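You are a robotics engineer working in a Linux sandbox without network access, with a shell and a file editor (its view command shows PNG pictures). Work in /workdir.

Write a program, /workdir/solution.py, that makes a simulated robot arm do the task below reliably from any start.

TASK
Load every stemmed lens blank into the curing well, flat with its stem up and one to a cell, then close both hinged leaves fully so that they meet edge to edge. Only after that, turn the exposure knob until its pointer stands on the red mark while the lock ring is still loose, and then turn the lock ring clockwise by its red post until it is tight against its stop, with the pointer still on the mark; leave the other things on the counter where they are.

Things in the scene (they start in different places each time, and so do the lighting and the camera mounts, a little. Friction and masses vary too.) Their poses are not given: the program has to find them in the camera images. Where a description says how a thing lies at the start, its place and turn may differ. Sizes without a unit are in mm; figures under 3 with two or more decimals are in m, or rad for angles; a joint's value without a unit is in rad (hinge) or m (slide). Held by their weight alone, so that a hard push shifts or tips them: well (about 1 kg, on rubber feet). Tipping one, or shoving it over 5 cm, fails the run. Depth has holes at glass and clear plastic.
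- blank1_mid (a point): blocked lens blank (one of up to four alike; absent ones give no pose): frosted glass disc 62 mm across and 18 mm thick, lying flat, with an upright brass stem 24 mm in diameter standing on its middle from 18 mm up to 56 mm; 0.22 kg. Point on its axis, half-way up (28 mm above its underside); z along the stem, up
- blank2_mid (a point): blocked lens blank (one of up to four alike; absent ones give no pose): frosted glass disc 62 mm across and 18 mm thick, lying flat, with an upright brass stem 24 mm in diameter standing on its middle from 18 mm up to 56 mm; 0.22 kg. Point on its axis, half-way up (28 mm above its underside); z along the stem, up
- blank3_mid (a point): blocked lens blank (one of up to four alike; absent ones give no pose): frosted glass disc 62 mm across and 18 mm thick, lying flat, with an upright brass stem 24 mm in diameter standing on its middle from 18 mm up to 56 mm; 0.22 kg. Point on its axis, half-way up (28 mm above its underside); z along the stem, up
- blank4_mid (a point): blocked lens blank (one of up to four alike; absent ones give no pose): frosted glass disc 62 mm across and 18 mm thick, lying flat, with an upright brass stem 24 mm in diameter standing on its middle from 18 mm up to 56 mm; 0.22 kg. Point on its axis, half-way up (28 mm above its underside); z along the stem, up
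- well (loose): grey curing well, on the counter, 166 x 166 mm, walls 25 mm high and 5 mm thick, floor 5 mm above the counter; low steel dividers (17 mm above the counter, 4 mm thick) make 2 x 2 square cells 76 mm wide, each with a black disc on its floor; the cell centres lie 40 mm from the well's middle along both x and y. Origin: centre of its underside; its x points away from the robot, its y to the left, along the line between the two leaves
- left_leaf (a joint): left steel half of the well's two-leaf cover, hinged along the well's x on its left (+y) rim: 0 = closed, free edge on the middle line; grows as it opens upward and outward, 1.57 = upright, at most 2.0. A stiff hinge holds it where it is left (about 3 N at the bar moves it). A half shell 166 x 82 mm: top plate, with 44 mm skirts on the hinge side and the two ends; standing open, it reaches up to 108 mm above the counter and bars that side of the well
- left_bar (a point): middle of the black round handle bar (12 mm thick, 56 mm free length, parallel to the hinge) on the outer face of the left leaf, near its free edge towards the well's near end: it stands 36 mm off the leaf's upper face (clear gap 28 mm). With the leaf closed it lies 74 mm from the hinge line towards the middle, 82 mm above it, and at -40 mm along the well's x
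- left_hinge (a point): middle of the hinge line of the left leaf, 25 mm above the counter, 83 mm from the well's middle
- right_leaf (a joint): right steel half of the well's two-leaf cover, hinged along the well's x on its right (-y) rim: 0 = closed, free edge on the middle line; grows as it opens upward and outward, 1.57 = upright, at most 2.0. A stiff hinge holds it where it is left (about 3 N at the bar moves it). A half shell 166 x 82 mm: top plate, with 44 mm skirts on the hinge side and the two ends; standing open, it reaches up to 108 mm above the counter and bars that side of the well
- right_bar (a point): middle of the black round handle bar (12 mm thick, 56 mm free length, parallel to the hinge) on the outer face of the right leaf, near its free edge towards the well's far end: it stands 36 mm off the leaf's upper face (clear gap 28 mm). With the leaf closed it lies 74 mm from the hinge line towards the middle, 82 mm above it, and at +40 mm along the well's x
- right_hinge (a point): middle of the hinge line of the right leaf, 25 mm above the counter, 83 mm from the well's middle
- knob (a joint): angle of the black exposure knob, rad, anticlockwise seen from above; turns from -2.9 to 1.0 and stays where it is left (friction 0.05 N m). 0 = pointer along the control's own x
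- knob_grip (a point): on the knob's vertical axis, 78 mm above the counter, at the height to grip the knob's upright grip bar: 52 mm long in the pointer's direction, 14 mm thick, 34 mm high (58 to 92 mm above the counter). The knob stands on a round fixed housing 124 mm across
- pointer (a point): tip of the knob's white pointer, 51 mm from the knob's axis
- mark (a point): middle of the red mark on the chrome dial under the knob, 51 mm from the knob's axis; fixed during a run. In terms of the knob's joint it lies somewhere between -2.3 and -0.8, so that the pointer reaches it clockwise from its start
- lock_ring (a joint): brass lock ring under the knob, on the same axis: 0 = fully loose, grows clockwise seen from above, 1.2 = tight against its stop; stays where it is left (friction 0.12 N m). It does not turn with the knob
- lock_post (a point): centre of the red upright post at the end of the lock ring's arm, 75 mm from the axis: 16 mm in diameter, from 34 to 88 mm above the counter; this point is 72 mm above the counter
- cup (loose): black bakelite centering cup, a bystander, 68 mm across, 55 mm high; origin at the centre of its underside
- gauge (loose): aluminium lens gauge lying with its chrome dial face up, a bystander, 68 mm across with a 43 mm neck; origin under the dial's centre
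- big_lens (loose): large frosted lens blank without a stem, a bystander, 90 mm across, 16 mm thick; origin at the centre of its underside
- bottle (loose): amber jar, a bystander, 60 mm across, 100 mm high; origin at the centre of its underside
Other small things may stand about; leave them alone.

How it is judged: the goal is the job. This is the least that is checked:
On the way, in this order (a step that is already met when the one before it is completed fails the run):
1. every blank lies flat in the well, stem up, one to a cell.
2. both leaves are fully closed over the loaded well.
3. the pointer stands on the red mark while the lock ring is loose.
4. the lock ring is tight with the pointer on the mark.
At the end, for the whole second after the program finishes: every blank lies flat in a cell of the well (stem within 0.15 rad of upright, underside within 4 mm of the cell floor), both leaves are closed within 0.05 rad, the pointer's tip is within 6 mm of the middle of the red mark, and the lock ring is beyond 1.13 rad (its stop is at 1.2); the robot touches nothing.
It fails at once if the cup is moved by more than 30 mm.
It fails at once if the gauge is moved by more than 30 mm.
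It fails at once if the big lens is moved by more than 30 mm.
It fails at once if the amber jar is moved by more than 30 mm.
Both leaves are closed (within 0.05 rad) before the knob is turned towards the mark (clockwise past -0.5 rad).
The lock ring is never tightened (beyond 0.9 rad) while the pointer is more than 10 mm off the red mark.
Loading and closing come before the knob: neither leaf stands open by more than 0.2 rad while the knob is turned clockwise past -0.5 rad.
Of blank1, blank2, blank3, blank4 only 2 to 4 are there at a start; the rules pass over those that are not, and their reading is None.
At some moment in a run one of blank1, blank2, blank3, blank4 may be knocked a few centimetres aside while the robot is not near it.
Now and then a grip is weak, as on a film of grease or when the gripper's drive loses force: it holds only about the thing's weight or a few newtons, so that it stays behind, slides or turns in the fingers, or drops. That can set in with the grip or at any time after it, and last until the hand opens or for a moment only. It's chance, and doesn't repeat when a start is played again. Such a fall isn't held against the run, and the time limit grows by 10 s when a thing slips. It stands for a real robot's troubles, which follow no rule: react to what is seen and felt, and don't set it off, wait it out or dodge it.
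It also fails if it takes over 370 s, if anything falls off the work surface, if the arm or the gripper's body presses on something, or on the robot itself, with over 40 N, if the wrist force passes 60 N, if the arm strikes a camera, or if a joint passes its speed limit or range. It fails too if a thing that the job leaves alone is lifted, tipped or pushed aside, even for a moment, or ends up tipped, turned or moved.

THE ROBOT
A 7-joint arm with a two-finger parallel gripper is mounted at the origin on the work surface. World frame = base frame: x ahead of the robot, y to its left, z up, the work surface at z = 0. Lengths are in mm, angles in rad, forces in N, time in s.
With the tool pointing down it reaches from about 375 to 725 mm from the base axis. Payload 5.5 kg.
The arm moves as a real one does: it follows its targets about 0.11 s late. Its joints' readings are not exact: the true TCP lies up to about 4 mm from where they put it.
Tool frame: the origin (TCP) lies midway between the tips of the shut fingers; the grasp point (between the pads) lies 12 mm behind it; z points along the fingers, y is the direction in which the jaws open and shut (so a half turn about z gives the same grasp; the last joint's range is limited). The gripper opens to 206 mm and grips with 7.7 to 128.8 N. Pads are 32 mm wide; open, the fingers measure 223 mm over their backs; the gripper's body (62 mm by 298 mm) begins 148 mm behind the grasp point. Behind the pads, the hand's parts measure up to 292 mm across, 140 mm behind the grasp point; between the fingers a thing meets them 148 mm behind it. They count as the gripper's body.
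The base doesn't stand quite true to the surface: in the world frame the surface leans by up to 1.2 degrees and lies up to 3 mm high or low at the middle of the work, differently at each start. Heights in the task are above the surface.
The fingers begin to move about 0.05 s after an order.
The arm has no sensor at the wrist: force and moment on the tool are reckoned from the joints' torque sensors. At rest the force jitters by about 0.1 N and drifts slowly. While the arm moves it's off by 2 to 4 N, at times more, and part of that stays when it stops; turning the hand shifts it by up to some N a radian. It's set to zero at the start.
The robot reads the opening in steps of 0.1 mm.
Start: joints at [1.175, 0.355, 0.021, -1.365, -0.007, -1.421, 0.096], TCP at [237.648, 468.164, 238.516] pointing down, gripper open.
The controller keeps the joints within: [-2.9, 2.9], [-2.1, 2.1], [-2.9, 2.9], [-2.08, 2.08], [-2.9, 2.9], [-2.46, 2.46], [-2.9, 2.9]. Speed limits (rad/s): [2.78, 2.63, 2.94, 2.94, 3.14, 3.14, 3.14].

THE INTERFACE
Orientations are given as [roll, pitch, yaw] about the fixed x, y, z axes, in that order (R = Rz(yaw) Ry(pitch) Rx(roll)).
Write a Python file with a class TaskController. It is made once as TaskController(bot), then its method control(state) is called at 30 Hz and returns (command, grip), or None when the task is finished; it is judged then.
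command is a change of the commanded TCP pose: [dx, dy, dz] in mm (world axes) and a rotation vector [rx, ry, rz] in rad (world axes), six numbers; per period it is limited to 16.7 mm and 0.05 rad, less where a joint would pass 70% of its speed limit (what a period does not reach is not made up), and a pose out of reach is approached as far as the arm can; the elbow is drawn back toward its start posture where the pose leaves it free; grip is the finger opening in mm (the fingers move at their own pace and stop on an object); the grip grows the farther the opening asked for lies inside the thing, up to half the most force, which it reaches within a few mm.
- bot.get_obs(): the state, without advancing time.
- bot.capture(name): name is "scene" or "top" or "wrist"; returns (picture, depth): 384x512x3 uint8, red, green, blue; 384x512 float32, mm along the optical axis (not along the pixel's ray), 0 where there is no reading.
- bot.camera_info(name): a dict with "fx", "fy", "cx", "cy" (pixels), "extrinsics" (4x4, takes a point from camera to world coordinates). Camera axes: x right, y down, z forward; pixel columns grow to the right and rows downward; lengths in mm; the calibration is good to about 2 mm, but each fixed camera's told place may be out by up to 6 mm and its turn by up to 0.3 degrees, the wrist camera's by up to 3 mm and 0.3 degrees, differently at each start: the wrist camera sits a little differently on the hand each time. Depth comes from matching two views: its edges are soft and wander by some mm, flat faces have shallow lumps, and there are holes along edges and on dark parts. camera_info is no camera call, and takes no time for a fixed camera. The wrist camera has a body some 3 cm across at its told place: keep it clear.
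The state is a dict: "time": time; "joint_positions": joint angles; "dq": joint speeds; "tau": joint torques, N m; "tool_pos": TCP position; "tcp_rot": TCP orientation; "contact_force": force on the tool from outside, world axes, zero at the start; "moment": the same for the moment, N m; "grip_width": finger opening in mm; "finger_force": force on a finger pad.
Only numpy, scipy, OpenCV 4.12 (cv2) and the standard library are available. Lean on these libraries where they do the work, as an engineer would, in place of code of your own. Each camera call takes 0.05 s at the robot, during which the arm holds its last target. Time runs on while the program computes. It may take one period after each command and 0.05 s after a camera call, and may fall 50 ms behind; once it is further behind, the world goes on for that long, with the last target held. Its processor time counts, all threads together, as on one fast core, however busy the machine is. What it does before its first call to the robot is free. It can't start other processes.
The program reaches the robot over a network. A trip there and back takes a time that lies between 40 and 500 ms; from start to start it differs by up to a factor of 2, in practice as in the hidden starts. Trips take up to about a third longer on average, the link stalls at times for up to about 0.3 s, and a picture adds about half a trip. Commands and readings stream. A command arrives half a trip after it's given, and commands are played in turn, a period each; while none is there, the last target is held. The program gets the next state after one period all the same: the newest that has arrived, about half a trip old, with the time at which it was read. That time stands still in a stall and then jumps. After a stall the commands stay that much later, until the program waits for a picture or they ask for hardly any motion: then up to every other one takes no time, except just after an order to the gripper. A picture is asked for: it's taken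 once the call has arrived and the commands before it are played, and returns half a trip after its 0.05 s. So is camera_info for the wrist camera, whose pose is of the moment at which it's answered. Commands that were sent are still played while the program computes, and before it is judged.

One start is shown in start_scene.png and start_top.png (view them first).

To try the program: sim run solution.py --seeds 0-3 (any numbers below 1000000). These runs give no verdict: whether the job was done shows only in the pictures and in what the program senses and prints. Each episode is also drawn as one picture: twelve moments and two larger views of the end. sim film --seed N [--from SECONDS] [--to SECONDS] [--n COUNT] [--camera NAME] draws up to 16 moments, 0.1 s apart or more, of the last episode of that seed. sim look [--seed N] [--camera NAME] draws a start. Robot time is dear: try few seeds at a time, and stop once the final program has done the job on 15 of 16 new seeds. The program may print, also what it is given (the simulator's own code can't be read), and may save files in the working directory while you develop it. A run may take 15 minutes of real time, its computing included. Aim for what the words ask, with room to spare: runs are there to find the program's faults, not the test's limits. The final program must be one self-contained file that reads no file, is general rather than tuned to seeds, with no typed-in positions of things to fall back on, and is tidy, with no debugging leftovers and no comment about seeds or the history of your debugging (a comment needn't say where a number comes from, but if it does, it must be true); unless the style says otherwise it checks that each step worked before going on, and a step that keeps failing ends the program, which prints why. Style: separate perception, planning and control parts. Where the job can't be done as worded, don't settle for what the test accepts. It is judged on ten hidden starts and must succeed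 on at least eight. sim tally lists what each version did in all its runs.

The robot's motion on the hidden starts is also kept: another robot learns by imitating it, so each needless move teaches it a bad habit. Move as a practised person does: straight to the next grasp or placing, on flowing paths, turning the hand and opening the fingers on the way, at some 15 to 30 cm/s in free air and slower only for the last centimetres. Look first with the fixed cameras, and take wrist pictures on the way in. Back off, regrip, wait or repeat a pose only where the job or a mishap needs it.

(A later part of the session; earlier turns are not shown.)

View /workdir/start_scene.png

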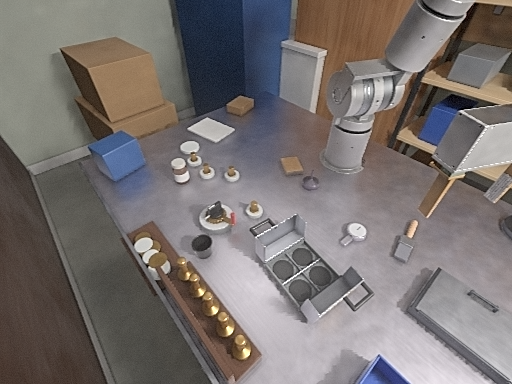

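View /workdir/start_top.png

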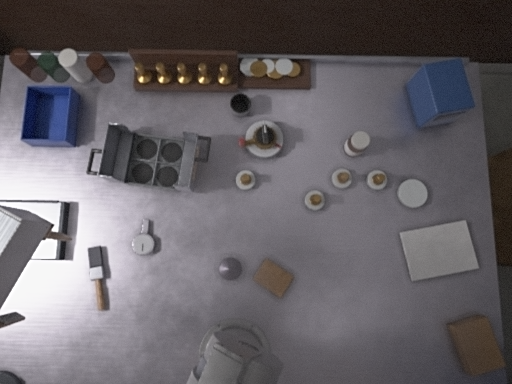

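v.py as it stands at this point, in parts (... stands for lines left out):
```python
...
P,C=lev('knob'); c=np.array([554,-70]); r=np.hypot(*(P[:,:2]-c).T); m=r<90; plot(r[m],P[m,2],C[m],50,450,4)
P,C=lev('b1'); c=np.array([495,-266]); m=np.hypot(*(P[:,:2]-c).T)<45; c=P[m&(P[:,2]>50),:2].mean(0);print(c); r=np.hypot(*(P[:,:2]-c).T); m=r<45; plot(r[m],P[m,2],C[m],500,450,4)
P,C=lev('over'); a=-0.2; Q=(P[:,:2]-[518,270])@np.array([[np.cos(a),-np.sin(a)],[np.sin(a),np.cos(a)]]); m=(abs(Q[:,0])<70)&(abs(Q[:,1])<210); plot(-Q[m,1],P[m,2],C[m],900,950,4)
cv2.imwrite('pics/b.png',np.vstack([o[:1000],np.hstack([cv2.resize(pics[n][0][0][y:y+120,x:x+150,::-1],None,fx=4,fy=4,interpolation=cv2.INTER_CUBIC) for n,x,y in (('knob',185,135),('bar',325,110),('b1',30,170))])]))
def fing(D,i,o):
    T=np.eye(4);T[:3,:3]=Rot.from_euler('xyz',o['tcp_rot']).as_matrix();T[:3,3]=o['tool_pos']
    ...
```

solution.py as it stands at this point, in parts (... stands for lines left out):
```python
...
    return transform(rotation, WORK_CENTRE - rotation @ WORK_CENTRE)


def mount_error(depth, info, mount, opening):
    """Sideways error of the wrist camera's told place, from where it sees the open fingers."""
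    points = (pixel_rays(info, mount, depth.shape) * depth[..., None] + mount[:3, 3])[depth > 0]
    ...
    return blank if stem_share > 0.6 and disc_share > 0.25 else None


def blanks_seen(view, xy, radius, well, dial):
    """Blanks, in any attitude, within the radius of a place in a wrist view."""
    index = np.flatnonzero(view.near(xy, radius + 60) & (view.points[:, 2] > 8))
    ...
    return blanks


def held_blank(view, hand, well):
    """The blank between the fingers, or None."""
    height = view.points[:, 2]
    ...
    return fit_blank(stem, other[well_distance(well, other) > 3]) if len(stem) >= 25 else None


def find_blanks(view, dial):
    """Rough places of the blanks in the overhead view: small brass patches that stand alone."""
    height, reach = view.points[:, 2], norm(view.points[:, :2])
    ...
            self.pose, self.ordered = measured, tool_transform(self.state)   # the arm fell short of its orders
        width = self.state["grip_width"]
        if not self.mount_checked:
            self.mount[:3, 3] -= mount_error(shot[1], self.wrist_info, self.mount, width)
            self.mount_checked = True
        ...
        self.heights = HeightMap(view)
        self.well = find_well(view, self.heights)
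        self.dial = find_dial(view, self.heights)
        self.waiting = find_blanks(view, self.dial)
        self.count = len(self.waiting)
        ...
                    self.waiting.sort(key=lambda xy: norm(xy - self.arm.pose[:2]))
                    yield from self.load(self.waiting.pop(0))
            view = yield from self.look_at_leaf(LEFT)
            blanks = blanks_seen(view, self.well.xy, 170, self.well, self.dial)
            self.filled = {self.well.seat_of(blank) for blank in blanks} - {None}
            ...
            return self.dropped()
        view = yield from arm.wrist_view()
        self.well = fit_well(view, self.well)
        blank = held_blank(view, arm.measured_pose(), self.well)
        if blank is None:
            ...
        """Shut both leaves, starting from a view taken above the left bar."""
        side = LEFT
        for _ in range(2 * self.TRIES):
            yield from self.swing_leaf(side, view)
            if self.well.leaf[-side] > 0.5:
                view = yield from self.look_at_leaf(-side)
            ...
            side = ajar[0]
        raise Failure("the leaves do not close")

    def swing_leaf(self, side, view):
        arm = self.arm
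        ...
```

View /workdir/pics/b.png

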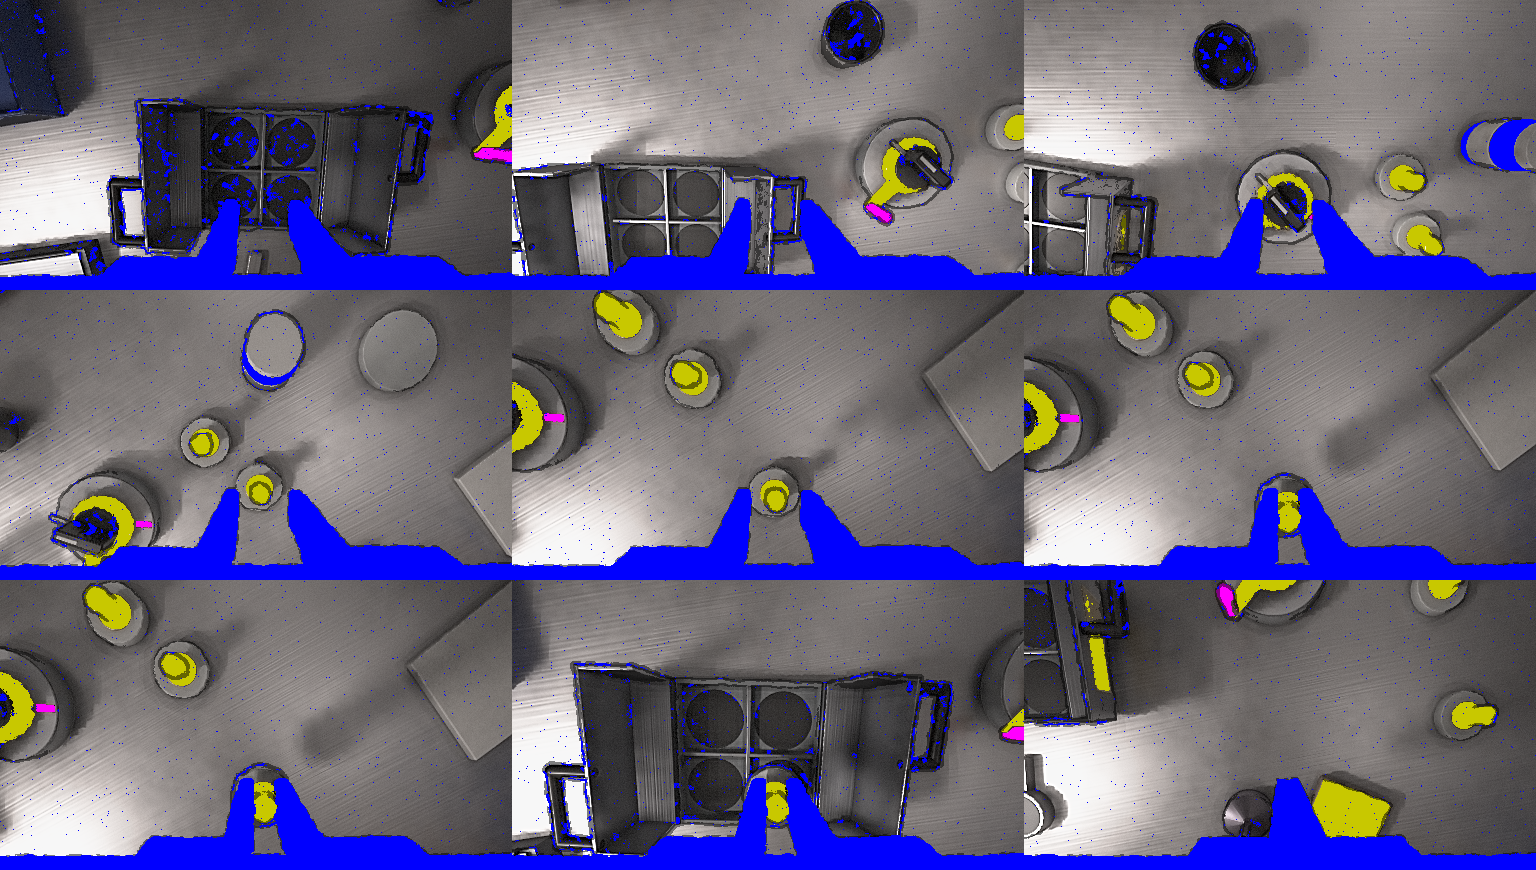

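```bash
cd /workdir; cat > hook.py <<'E'

# ---------- dev logging ----------
import pickle as _pk, time as _tm
np.set_printoptions(suppress=True,linewidth=200,precision=2)
LOG=dict(st=[],views=[],ev=[]); _A=[None]
def _ev(s):
    t=_A[0].state['time'] if _A[0] else 0; LOG['ev'].append((t,s))
def _wrapf(n):
    f=globals()[n]
    def g(*a,**k):
        r=f(*a,**k); _ev(f"{n} -> {r}".replace('np.float64','').replace('array','')); return r
    globals()[n]=g
for _n in ['fit_well','fit_dial','find_mark','blanks_seen','held_blank','find_blanks','mount_error']: _wrapf(_n)
def _wrapm(c,n):
    f=getattr(c,n)
    def g(s,*a,**k):
        _ev('> '+n); r=yield from f(s,*a,**k)
        if isinstance(r,bool): _ev(f'< {n} {r}')
        return r
    setattr(c,n,g)
for _n in ['load','pick','deliver','swing_leaf','turn_knob','push_post','stand_up']: _wrapm(Job,_n)
for _n in ['grip','reach_in','release']: _wrapm(Arm,_n)
_vi=View.__init__
def _v(s,shot,info,pose):
    _vi(s,shot,info,pose); LOG['views'].append((_A[0].state['time'] if _A[0] else 0,shot,info,pose,_A[0].state if _A[0] else None,_A[0].mount.copy() if _A[0] else None,_A[0].frame if _A[0] else None)); _ev('view')
View.__init__=_v
_c=TaskController.control
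def _ctl(s,st):
    _A[0]=s.arm
    try: r=_c(s,st)
    except Exception:
        import traceback; print(traceback.format_exc()); r=None
    a=s.arm
    LOG['st'].append(np.r_[st['time'],a.pose,a.opening,a.measured_pose(),st['grip_width'],st['finger_force'],a.force(),st['joint_positions']])
    if r is None:
        LOG['st']=np.array(LOG['st']); LOG['trip']=a.trip; _pk.dump(LOG,open('/workdir/d/last.pkl','wb'))
        print('trip',round(a.trip,2),'loads',sum(e=='> load' for t,e in LOG['ev']),'swings',sum(e=='> swing_leaf' for t,e in LOG['ev']),'turns',sum(e=='> turn_knob' for t,e in LOG['ev']),'pushes',sum(e=='> push_post' for t,e in LOG['ev']),'false',[e for t,e in LOG['ev'] if e.endswith('False')])
    return r
TaskController.control=_ctl
E
cat > go.sh <<'E'
#!/bin/bash
cd /workdir; cat solution.py hook.py $EXTRA > dev.py
for s in "$@"; do rm -f d/last.pkl; sim run dev.py --seeds $s | grep -v '^1 run'; mv d/last.pkl d/r$s.pkl; done
E
chmod +x go.sh
cat > ev.py <<'E'
import pickle,sys,numpy as np
np.set_printoptions(suppress=True,linewidth=220,precision=2)
L=pickle.load(open(f'd/r{sys.argv[1]}.pkl','rb'))
if len(sys.argv)==2:
    S=L['st']; ev=L['ev']
    for k,(t,e) in enumerate(ev):
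        m=(S[:,0]>=t)&(S[:,0]<=(ev[k+1][0] if k+1<len(ev) else 999)); f=np.linalg.norm(S[m,12:15],axis=1).max(initial=0)
        print(f'{t:6.2f} F{f:3.0f} {e}')
else:
    a,b=map(float,sys.argv[2:4]); n=int(sys.argv[4]) if len(sys.argv)>4 else 2
    S=L['st']
    for r in S[(S[:,0]>a)&(S[:,0]<b)][::n]: print(f'{r[0]:.2f}',r[1:6],r[6:10],r[10:12],r[12:15].round(1))
E
time ./go.sh 0; python3 ev.py 0
```

```text
seed 0: ran (64.38 s, 1.58 s of it while the program computed)
  peaks (forces smoothed over 0.04 s; joint_speed as a share of its limit): {'wrist_N': 34.9, 'joint_speed': 0.36}
  printed:
    done
    trip 0.16 loads 3 swings 2 turns 1 pushes 1 false ['< grip False']
seed 0 drawn, picture: /workdir/pics/film_10_0.png
  0.00 F  0 view
  0.00 F  0 view
  0.00 F  0 fit_well -> Well(xy=([519.25, 266.69]), yaw=(-0.1784648169709086), leaf={1: (1.6399049318373862), -1: (1.7836634454516984)})
  0.00 F  0 fit_dial -> Dial(xy=([550.42, -73.45]), pointer=(0.6837506703744634), post=(2.246661745939001))
  0.00 F  0 find_blanks -> [([ 335.04, -278.05], dtype=float32), ([ 491.22, -260.65], dtype=float32), ([ 575.18, -230.27], dtype=float32)]
  0.00 F  7 > load
  4.49 F  0 mount_error -> [-1.64  0.71  0.  ]
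  4.49 F  0 view
  4.49 F  0 blanks_seen -> [Blank(base=([ 329.87, -279.38,    0.11]), axis=([-0.  ,  0.01,  1.  ]))]
  4.49 F  0 > pick
  4.49 F  8 > reach_in
  5.83 F  6 < reach_in True
  5.83 F 10 > grip
  6.27 F 10 < grip True
  6.27 F 10 < pick True
  6.27 F 10 > deliver
 10.00 F  0 view
 10.00 F  0 fit_well -> Well(xy=([512.16, 269.55]), yaw=(-0.1756704014559168), leaf={1: (1.6111999489058921), -1: (1.8046375514041488)})
 10.00 F  0 held_blank -> Blank(base=([568.27, 297.89,  75.36]), axis=([-0.02, -0.01,  1.  ]))
 10.00 F  8 > reach_in
 11.31 F  6 < reach_in True
 11.41 F  6 > release
 11.57 F  7 > load
 14.76 F  0 view
 14.76 F  0 blanks_seen -> [Blank(base=([ 572.22, -232.16,   -0.02]), axis=([ 0., -0.,  1.]))]
 14.76 F  0 > pick
 14.76 F  8 > reach_in
 16.13 F  5 < reach_in True
 16.13 F  7 > grip
 16.57 F  7 < grip True
 16.57 F  7 < pick True
 16.57 F 27 > deliver
 20.52 F  0 view
 20.52 F  0 fit_well -> Well(xy=([512.91, 267.3 ]), yaw=(-0.17757786329539982), leaf={1: (1.613603387505474), -1: (1.7731432603153265)})
 20.52 F  0 held_blank -> Blank(base=([480.65, 314.68,  72.59]), axis=([-0.  , -0.01,  1.  ]))
 20.52 F  7 > reach_in
 21.76 F  6 < reach_in True
 21.86 F  6 > release
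 22.02 F  8 > load
 25.38 F  0 view
 25.38 F  0 blanks_seen -> [Blank(base=([ 488.13, -260.56,    0.04]), axis=([0., 0., 1.]))]
 25.38 F  0 > pick
 25.38 F  8 > reach_in
 26.61 F  6 < reach_in True
 26.61 F 22 > grip
 27.14 F 22 < grip True
 27.14 F 22 < pick True
 27.14 F 36 > deliver
 30.87 F  0 view
 30.87 F  0 fit_well -> Well(xy=([514.91, 269.8 ]), yaw=(-0.17866058399882542), leaf={1: (1.615346563958248), -1: (1.8025536750350304)})
 30.87 F  0 held_blank -> Blank(base=([468.85, 232.59,  73.04]), axis=([-0.01,  0.01,  1.  ]))
 30.87 F  7 > reach_in
 32.21 F  6 < reach_in True
 32.31 F  9 > release
 34.46 F  0 view
 34.46 F  0 fit_well -> Well(xy=([512.88, 267.39]), yaw=(-0.17504978063555118), leaf={1: (1.6157560142178393), -1: (1.7334576724159092)})
 34.46 F  0 blanks_seen -> [Blank(base=([466.87, 237.33,   5.29]), axis=([ 0.01, -0.01,  1.  ])), Blank(base=([557.52, 301.33,   5.47]), axis=([ 0., -0.,  1.])), Blank(base=([479.29, 311.94,   5.46]), axis=([0.01, 0.01, 1.  ]))]
 34.46 F  0 view
 34.46 F  0 find_blanks -> [([485.93, 312.56], dtype=float32), ([562.66, 299.74], dtype=float32), ([473.04, 235.35], dtype=float32)]
 34.46 F  0 > swing_leaf
 34.46 F  6 > reach_in
 35.80 F  5 < reach_in True
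 35.80 F  6 > grip
 36.17 F 14 < grip True
 37.97 F 11 > release
 39.82 F  0 view
 39.82 F  0 fit_well -> Well(xy=([529.21, 254.52]), yaw=(-0.10024164281979377), leaf={1: (0.02371041869478893), -1: (0.03253419148653237)})
 39.82 F  0 > swing_leaf
 39.82 F  7 > reach_in
 41.29 F  5 < reach_in True
 41.29 F  6 > grip
 42.16 F  5 < grip False
 42.16 F  6 > release
 43.55 F  0 view
 43.55 F  6 fit_well -> Well(xy=([523.78, 240.87]), yaw=(-0.023301705599984998), leaf={1: (0.022019423122159074), -1: (0.02450150293235536)})
 46.17 F  0 view
 46.17 F  0 fit_dial -> Dial(xy=([546.67, -72.84]), pointer=(0.7100502114362763), post=(2.2720624261079454))
 46.17 F  0 find_mark -> -2.1236192382014982
 46.17 F  0 > turn_knob
 46.17 F  3 > reach_in
 47.50 F 16 < reach_in True
 51.30 F 13 > release
 53.98 F  0 view
 53.98 F  0 fit_dial -> Dial(xy=([544.62, -72.86]), pointer=(-2.118431504738086), post=(2.2691687009032755))
 53.98 F  0 > push_post
 53.98 F  9 > reach_in
 54.93 F 16 < reach_in True
 61.20 F 16 > release
 62.91 F  0 view
 62.91 F  0 fit_dial -> Dial(xy=([546.54, -73.64]), pointer=(-2.127890021598254), post=(1.1431094054854416))

real	1m41.162s
user	0m0.079s
sys	0m0.022s
```

View /workdir/pics/film_10_0.png

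```bash
cd /workdir; cat > vw.py <<'E'
import pickle,sys,numpy as np,cv2
L=pickle.load(open(f'd/r{sys.argv[1]}.pkl','rb'))
ims=[]
for v in L['views'][2:]:
    im=v[1][0][:290,:,::-1].copy(); cv2.putText(im,f'{v[0]:.1f}',(5,20),0,.6,(0,255,0),2); ims.append(im)
while len(ims)%4: ims.append(ims[0]*0)
cv2.imwrite('pics/b.png',np.vstack([np.hstack(ims[i:i+4]) for i in range(0,len(ims),4)]))
E
python3 vw.py 0; python3 ev.py 0 16.3 19.8 3; echo; python3 ev.py 0 26.5 28.2 2; echo;  python3 ev.py 0 35.7 38.6 2
```

View /workdir/pics/b.png

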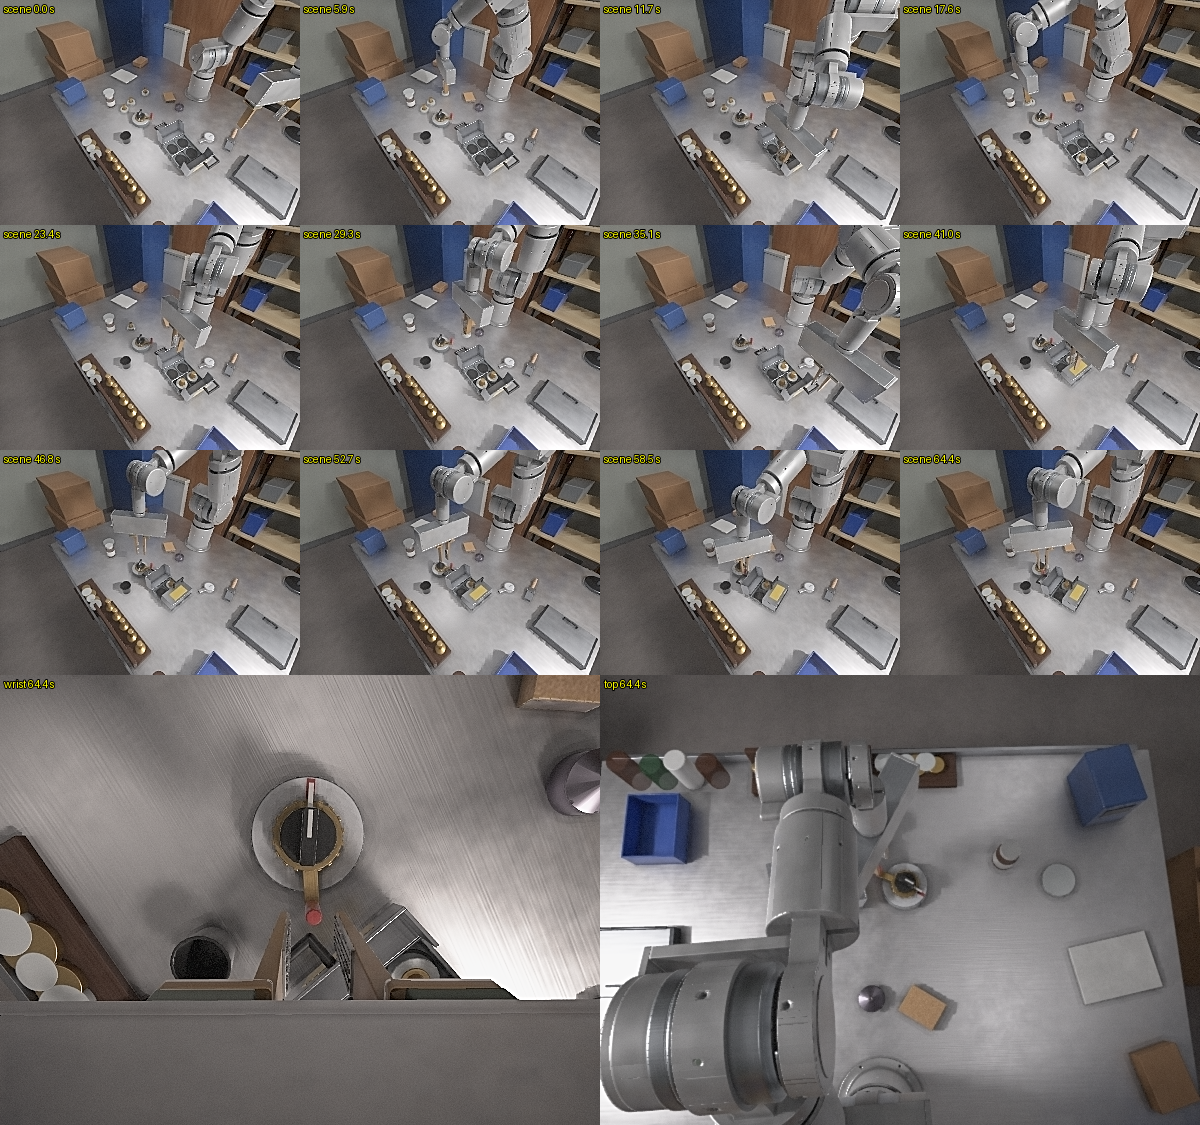

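```text
16.32 [ 572.32 -232.17   29.79   -0.28   23.2 ] [ 573.26 -231.78   30.69   -0.28] [46.01  0.  ] [ 2.6 -4.   0.7]
16.40 [ 572.32 -232.17   29.79   -0.28   23.2 ] [ 573.06 -231.96   30.45   -0.28] [38.95  0.  ] [ 2.4 -4.2  0.5]
16.53 [ 572.32 -232.17   29.79   -0.28   23.2 ] [ 572.49 -232.12   29.98   -0.28] [24.29  0.35] [ 3.2 -4.5  0.9]
16.63 [ 572.32 -232.17   30.35   -0.28   23.2 ] [ 572.46 -232.15   29.88   -0.28] [23.65 16.03] [ 1.6 -1.9 11.2]
16.73 [ 572.32 -232.17   34.25   -0.28   23.2 ] [ 572.52 -232.22   29.87   -0.28] [23.54 16.68] [ 1.3 -1.6 13.6]
16.83 [ 572.32 -232.17   44.1    -0.28   23.2 ] [ 572.64 -232.34   29.84   -0.28] [23.54 16.69] [ 0.5 -1.2 18.2]
16.93 [ 572.27 -232.13   60.75   -0.28   23.2 ] [ 572.76 -232.46   29.81   -0.28] [23.54 16.68] [-0.1 -0.7 23.6]
17.03 [ 570.11 -230.63   80.57   -0.28   23.2 ] [ 572.89 -232.56   29.8    -0.28] [23.54 16.73] [-0.3 -1.1 22.3]
17.13 [ 560.98 -224.05   94.83   -0.28   23.2 ] [ 570.67 -231.49   31.64   -0.28] [23.54 16.71] [ 4.5 -4.6 -4.1]
17.23 [ 544.14 -211.22   99.65   -0.27   23.2 ] [ 566.78 -229.96   42.3    -0.28] [23.54 16.71] [ 2.4 -4.5 -5.7]
17.33 [ 524.45 -194.85  100.     -0.27   23.2 ] [ 568.85 -230.62   62.46   -0.28] [23.54 16.71] [ 4.1 -5.6 -4.2]
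17.43 [ 505.46 -177.14  100.     -0.27   23.2 ] [ 569.43 -230.43   81.95   -0.28] [23.54 16.74] [ 4.9 -7.  -1.9]
17.53 [ 487.49 -158.39  100.     -0.26   23.2 ] [ 562.34 -225.55   98.26   -0.28] [23.54 16.72] [ 6.4 -8.9 -1.6]
17.63 [ 470.58 -138.68  100.     -0.26   23.2 ] [ 542.11 -211.02  101.66   -0.27] [23.54 16.71] [ 5.  -6.  -2.7]
17.73 [ 454.74 -118.1   100.     -0.25   23.2 ] [ 517.37 -192.77   99.97   -0.27] [23.54 16.71] [ 2.7 -4.7 -2.7]
17.83 [440.   -96.73 100.    -0.25  23.2 ] [ 496.64 -173.78   99.27   -0.26] [23.54 16.71] [ 3.3 -4.5 -2.5]
17.93 [426.36 -74.62 100.    -0.25  23.2 ] [ 480.03 -154.6    99.7    -0.26] [23.54 16.71] [ 4.9 -5.6 -1.7]
18.03 [413.87 -51.86 100.    -0.24  23.2 ] [ 464.23 -134.63  100.04   -0.26] [23.54 16.71] [ 5.3 -5.6 -0.9]
18.13 [402.54 -28.48 100.    -0.24  23.2 ] [ 448.84 -113.76  100.09   -0.25] [23.54 16.71] [ 4.6 -5.1 -2.7]
18.23 [392.45  -4.56 100.    -0.23  23.2 ] [434.5  -92.12 100.12  -0.25] [23.54 16.71] [ 2.9 -6.7 -2.5]
18.33 [383.62  19.87 100.    -0.23  23.2 ] [421.42 -69.49 100.17  -0.24] [23.54 16.71] [ 4.4 -7.2 -2.7]
18.43 [376.15  44.73 100.    -0.23  23.2 ] [409.4  -46.15 100.21  -0.24] [23.54 16.71] [ 3.8 -6.1 -1. ]
18.53 [370.12  69.99 100.    -0.22  23.2 ] [398.09 -23.21 100.32  -0.24] [23.54 16.71] [ 4.2 -5.6 -0.8]
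18.63 [365.68  95.56 100.    -0.22  23.2 ] [388.17   0.34 100.41  -0.24] [23.54 16.71] [ 3.1 -5.1 -3.1]
18.73 [362.99 121.36 100.    -0.21  23.2 ] [380.1   24.92 100.49  -0.24] [23.54 16.71] [ 2.6 -5.4 -3.2]
18.83 [362.27 147.28 100.    -0.21  23.2 ] [373.4   50.15 100.55  -0.23] [23.54 16.71] [ 3.5 -5.2 -2.5]
18.93 [363.78 173.14 100.    -0.21  23.2 ] [368.16  75.56 100.61  -0.23] [23.54 16.71] [ 4.5 -6.1 -2.4]
19.03 [367.89 198.69 100.    -0.2   23.2 ] [363.91 101.08 100.33  -0.22] [23.54 16.7 ] [ 4.9 -5.4 -2. ]
19.13 [375.01 223.5  100.    -0.2   23.2 ] [361.15 126.67 100.63  -0.22] [23.54 16.72] [ 2.9 -5.4 -2.8]
19.23 [385.57 246.98 100.    -0.19  23.2 ] [363.19 153.43 101.54  -0.22] [23.54 16.71] [ 3.  -4.4 -2. ]
19.33 [399.86 268.27 100.    -0.19  23.2 ] [366.24 179.54 101.98  -0.21] [23.54 16.72] [ 1.6 -5.9 -2.6]
19.43 [417.89 286.42 100.    -0.19  23.2 ] [371.45 204.98 102.    -0.21] [23.54 16.72] [ 2.8 -4.8 -2.4]
19.53 [439.13 300.54 100.    -0.18  23.2 ] [379.63 229.43 102.01  -0.2 ] [23.54 16.72] [ 3.6 -4.3 -1.6]
19.63 [460.34 309.97 100.    -0.18  23.2 ] [391.45 252.38 102.11  -0.2 ] [23.54 16.71] [ 2.3 -3.5 -1.4]
19.73 [474.53 314.58 100.    -0.18  23.2 ] [407.16 272.91 102.23  -0.19] [23.54 16.71] [ 2.1 -3.8 -1.4]

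26.51 [ 488.22 -260.48   29.45   -0.33   46.  ] [ 486.76 -259.62   35.48   -0.33] [46.01  0.  ] [ 2.5 -5.3 -0.1]
26.57 [ 488.22 -260.48   29.42   -0.33   46.  ] [ 486.77 -259.63   32.48   -0.33] [46.01  0.  ] [ 2.6 -5.5  0. ]
26.64 [ 488.22 -260.48   29.42   -0.33   23.2 ] [ 487.7  -260.01   31.01   -0.33] [46.01  0.  ] [ 2.6 -5.7 -0.4]
26.71 [ 488.22 -260.48   29.42   -0.33   23.2 ] [ 488.65 -260.41   30.46   -0.33] [46.01  0.  ] [ 2.5 -5.5 -0.4]
26.77 [ 488.22 -260.48   29.42   -0.33   23.2 ] [ 489.04 -260.65   30.27   -0.33] [46.01  0.  ] [ 2.6 -5.7 -0.1]
26.84 [ 488.22 -260.48   29.42   -0.33   23.2 ] [ 488.95 -260.67   30.01   -0.33] [44.19  0.  ] [ 2.5 -6.  -0.1]
26.91 [ 488.22 -260.48   29.42   -0.33   23.2 ] [ 488.65 -260.57   29.71   -0.33] [32.21  0.  ] [ 2.6 -5.9 -0.1]
26.92 [ 488.22 -260.48   29.42   -0.33   23.2 ] [ 488.6  -260.55   29.66   -0.33] [30.71  0.  ] [ 2.6 -6.  -0.2]
26.92 [ 488.22 -260.48   29.42   -0.33   23.2 ] [ 488.6  -260.55   29.66   -0.33] [30.71  0.  ] [ 2.6 -6.  -0.2]
26.92 [ 488.22 -260.48   29.42   -0.33   23.2 ] [ 488.6  -260.55   29.66   -0.33] [30.71  0.  ] [ 2.6 -6.  -0.2]
27.18 [ 488.22 -260.48   29.6    -0.33   23.2 ] [ 488.25 -260.53   29.09   -0.33] [23.54 16.63] [ 0.2 -1.8 23.2]
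27.24 [ 488.22 -260.48   30.76   -0.33   23.2 ] [ 488.26 -260.54   29.08   -0.33] [23.54 16.67] [ 0.3 -1.7 23.3]
27.31 [ 488.22 -260.48   33.89   -0.33   23.2 ] [ 488.26 -260.54   29.09   -0.33] [23.54 16.68] [-0.  -1.8 23.6]
27.38 [ 488.22 -260.48   39.69   -0.33   23.2 ] [ 488.31 -260.64   29.06   -0.33] [23.54 16.68] [-0.2 -1.2 27.1]
27.44 [ 488.22 -260.48   48.56   -0.33   23.2 ] [ 488.41 -260.75   29.02   -0.33] [23.54 16.67] [-1.3 -0.3 34.1]
27.51 [ 488.23 -260.42   60.4    -0.33   23.2 ] [ 488.5  -260.81   28.95   -0.33] [23.54 16.7 ] [-2.1  0.1 35.8]
27.57 [ 488.36 -259.38   73.89   -0.33   23.2 ] [ 488.59 -260.87   28.87   -0.33] [23.54 16.68] [-1.  -0.3 33.9]
27.64 [ 488.76 -255.4    86.49   -0.33   23.2 ] [ 488.64 -260.88   28.81   -0.33] [23.54 16.69] [-2.1  0.3 32.5]
27.71 [ 489.31 -246.87   95.72   -0.33   23.2 ] [ 488.9  -261.01   29.14   -0.33] [23.54 16.73] [ 2.3 -5.3 -2.8]
27.77 [ 489.59 -233.77  100.84   -0.33   23.2 ] [ 488.56 -260.67   30.53   -0.33] [23.54 16.7 ] [ 4.7 -6.6 -4.2]
27.84 [ 489.05 -217.68  103.16   -0.32   23.2 ] [ 484.73 -258.81   34.7    -0.33] [23.54 16.7 ] [ 2.7 -4.4 -5.7]
27.91 [ 487.34 -200.63  104.52   -0.32   23.2 ] [ 482.61 -257.83   43.47   -0.33] [23.54 16.7 ] [ 2.3 -4.2 -5.3]
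27.98 [ 484.49 -183.64  105.81   -0.31   23.2 ] [ 483.56 -258.24   56.1    -0.33] [23.54 16.71] [ 1.7 -5.9 -4.5]
28.04 [ 480.73 -166.8   107.11   -0.31   23.2 ] [ 485.48 -258.45   70.52   -0.33] [23.54 16.71] [ 3.9 -5.2 -2.3]
28.11 [ 476.25 -150.13  108.41   -0.3    23.2 ] [ 487.21 -257.53   84.29   -0.34] [23.54 16.72] [ 3.3 -7.2 -1.3]
28.18 [ 471.19 -133.62  109.7    -0.3    23.2 ] [ 488.92 -252.16   94.99   -0.34] [23.54 16.72] [ 1.1 -8.1 -3. ]

35.73 [502.79 440.03  76.33  -0.18  25.  ] [501.69 438.14  86.93  -0.17] [25.04  0.  ] [ 2.9 -3.9  0.4]
35.80 [502.79 440.03  76.32  -0.18  11.7 ] [501.81 438.83  81.13  -0.17] [25.04  0.  ] [ 2.4 -4.6 -0.1]
35.86 [502.79 440.03  76.32  -0.18  11.7 ] [501.89 439.21  77.84  -0.17] [25.04  0.  ] [ 1.8 -4.5  0.1]
35.93 [502.79 440.03  76.32  -0.18  11.7 ] [502.14 439.55  76.03  -0.17] [25.04  0.  ] [ 2.  -4.9  0.6]
36.00 [502.79 440.03  76.32  -0.18  11.7 ] [502.56 439.88  75.95  -0.17] [25.04  0.  ] [ 2.3 -4.8  1.7]
36.07 [502.79 440.03  76.32  -0.18  11.7 ] [502.7  439.93  75.97  -0.17] [18.19  0.  ] [ 2.4 -4.9  1.7]
36.13 [502.79 440.03  76.32  -0.18  11.7 ] [502.73 440.06  75.99  -0.18] [13.27  2.91] [2.9 1.  3. ]
36.20 [502.71 439.58  76.87  -0.18  11.7 ] [502.77 440.73  75.96  -0.17] [12.09  2.03] [ 4.6 -1.   3.1]
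36.27 [502.27 437.1   79.88  -0.18  11.7 ] [502.82 440.8   76.    -0.17] [11.88  4.09] [4.6 0.8 2.6]
36.33 [501.35 431.85  85.81  -0.18  11.7 ] [502.74 440.79  76.    -0.17] [11.88  5.12] [ 5.1 -0.5  2. ]
36.40 [500.13 424.95  92.73  -0.18  11.7 ] [502.67 440.74  76.    -0.17] [11.88  5.29] [4.6 0.1 1.9]
36.46 [498.8  417.44  99.15  -0.18  11.7 ] [502.62 440.7   76.    -0.17] [11.88  5.33] [4.2 0.8 2.2]
36.53 [497.38 409.43 104.92  -0.18  11.7 ] [502.46 440.39  76.47  -0.17] [11.77  5.41] [ 5.6 -2.9 -3. ]
36.60 [495.89 400.97 109.99  -0.18  11.7 ] [501.44 438.2   79.36  -0.17] [11.88  5.24] [ 5.4 -0.9 -5. ]
36.67 [494.32 392.11 114.26  -0.18  11.7 ] [498.97 432.48  85.63  -0.17] [11.77  5.17] [ 4.2 -0.8 -5.4]
36.73 [492.68 382.87 117.54  -0.18  11.7 ] [497.11 424.02  93.94  -0.17] [11.77  5.35] [ 2.9 -3.5 -8.1]
36.80 [490.99 373.31 119.71  -0.18  11.7 ] [496.05 414.57 102.12  -0.17] [11.77  5.27] [ 2.6 -3.6 -5.9]
36.87 [489.27 363.56 120.87  -0.18  11.7 ] [495.5  405.33 109.01  -0.17] [11.77  5.16] [ 3.9 -2.2 -5.7]
36.93 [487.53 353.75 121.1   -0.18  11.7 ] [494.43 395.72 114.26  -0.17] [11.77  5.17] [ 3.8 -0.9 -6. ]
37.00 [485.8  343.95 120.44  -0.18  11.7 ] [492.32 385.25 117.94  -0.17] [11.77  5.21] [ 6.1 -1.6 -6.3]
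37.07 [484.09 334.26 118.87  -0.18  11.7 ] [490.16 374.66 120.28  -0.17] [11.77  5.31] [ 5.2 -2.1 -6.7]
37.13 [482.4  324.74 116.43  -0.18  11.7 ] [488.49 364.94 121.58  -0.18] [11.77  5.31] [ 5.1 -1.6 -4.8]
37.20 [480.77 315.48 113.12  -0.18  11.7 ] [486.77 355.21 122.1   -0.18] [11.88  5.32] [ 4.9 -2.   2.4]
37.27 [479.19 306.57 108.98  -0.18  11.7 ] [485.12 345.55 122.06  -0.18] [11.77  5.31] [ 4.3 -1.9  3.5]
37.33 [477.78 298.6  104.46  -0.18  11.7 ] [483.47 335.95 121.13  -0.18] [11.77  5.31] [ 4.  -2.1  2.5]
37.39 [476.77 292.88 100.73  -0.18  11.7 ] [482.02 327.55 119.43  -0.18] [11.77  5.31] [ 4.4 -2.1  2.9]
37.47 [476.17 289.52  98.28  -0.18  11.7 ] [480.13 316.88 116.11  -0.18] [11.77  5.32] [ 5.2 -1.9  2.7]
37.53 [475.75 287.15  96.37  -0.18  11.7 ] [478.45 307.69 112.22  -0.18] [11.88  5.33] [ 5.2 -2.   2.1]
37.60 [475.35 284.87  94.59  -0.18  11.7 ] [476.86 298.98 107.78  -0.18] [11.88  5.39] [ 6.5 -3.2  0.5]
37.67 [475.01 282.95  93.41  -0.18  11.7 ] [475.59 291.8  103.43  -0.18] [11.88  5.54] [ 6.3 -3.  -0.4]
37.73 [474.83 281.94  93.03  -0.18  11.7 ] [474.73 287.18  99.92  -0.18] [11.88  5.55] [ 4.6 -4.6  2. ]
37.80 [474.8  281.74  93.    -0.18  11.7 ] [474.38 284.96  97.66  -0.18] [11.88  5.67] [ 1.  -7.7  7.3]
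37.87 [474.8  281.74  93.    -0.18  11.7 ] [474.18 283.5   96.15  -0.18] [11.88  5.7 ] [ -1.5 -10.   10.3]
37.93 [474.8  281.74  93.    -0.18  11.7 ] [474.68 283.26  94.81  -0.18] [11.88  5.2 ] [ 1.9 -2.8 10.5]
37.99 [474.8  281.74  93.    -0.18  25.  ] [474.85 283.15  94.    -0.17] [11.88  5.28] [ 3.4  1.2 10. ]
38.07 [474.8  281.74  93.    -0.18  25.  ] [474.89 283.14  93.8   -0.17] [11.77  5.3 ] [2.7 1.7 9.7]
38.13 [474.81 281.68  93.01  -0.18  25.  ] [474.9  283.15  93.85  -0.17] [11.77  5.3 ] [3.  1.6 6.5]
38.20 [475.06 280.67  93.23  -0.18  25.  ] [474.86 282.93  93.8   -0.17] [13.7  0. ] [ 2.3 -4.9 -0.1]
38.27 [475.99 276.79  94.07  -0.18  25.  ] [474.93 282.37  93.78  -0.18] [21.83  0.  ] [ 3.9 -3.8  0.7]
38.33 [477.97 268.55  95.85  -0.18  25.  ] [474.95 281.7   93.72  -0.18] [24.18  0.  ] [ 4.  -3.7  0.2]
38.40 [481.01 255.93  98.57  -0.18  25.  ] [474.95 281.24  93.68  -0.18] [24.82  0.  ] [ 3.9 -3.7  0.5]
38.47 [484.74 240.46 101.92  -0.18  25.  ] [474.92 280.78  93.6   -0.17] [24.93  0.  ] [ 3.7 -2.7  0.5]
38.53 [488.7  224.02 105.46  -0.18  25.  ] [475.17 278.9   93.65  -0.17] [25.04  0.  ] [ 3.4 -1.2 -0.3]
```

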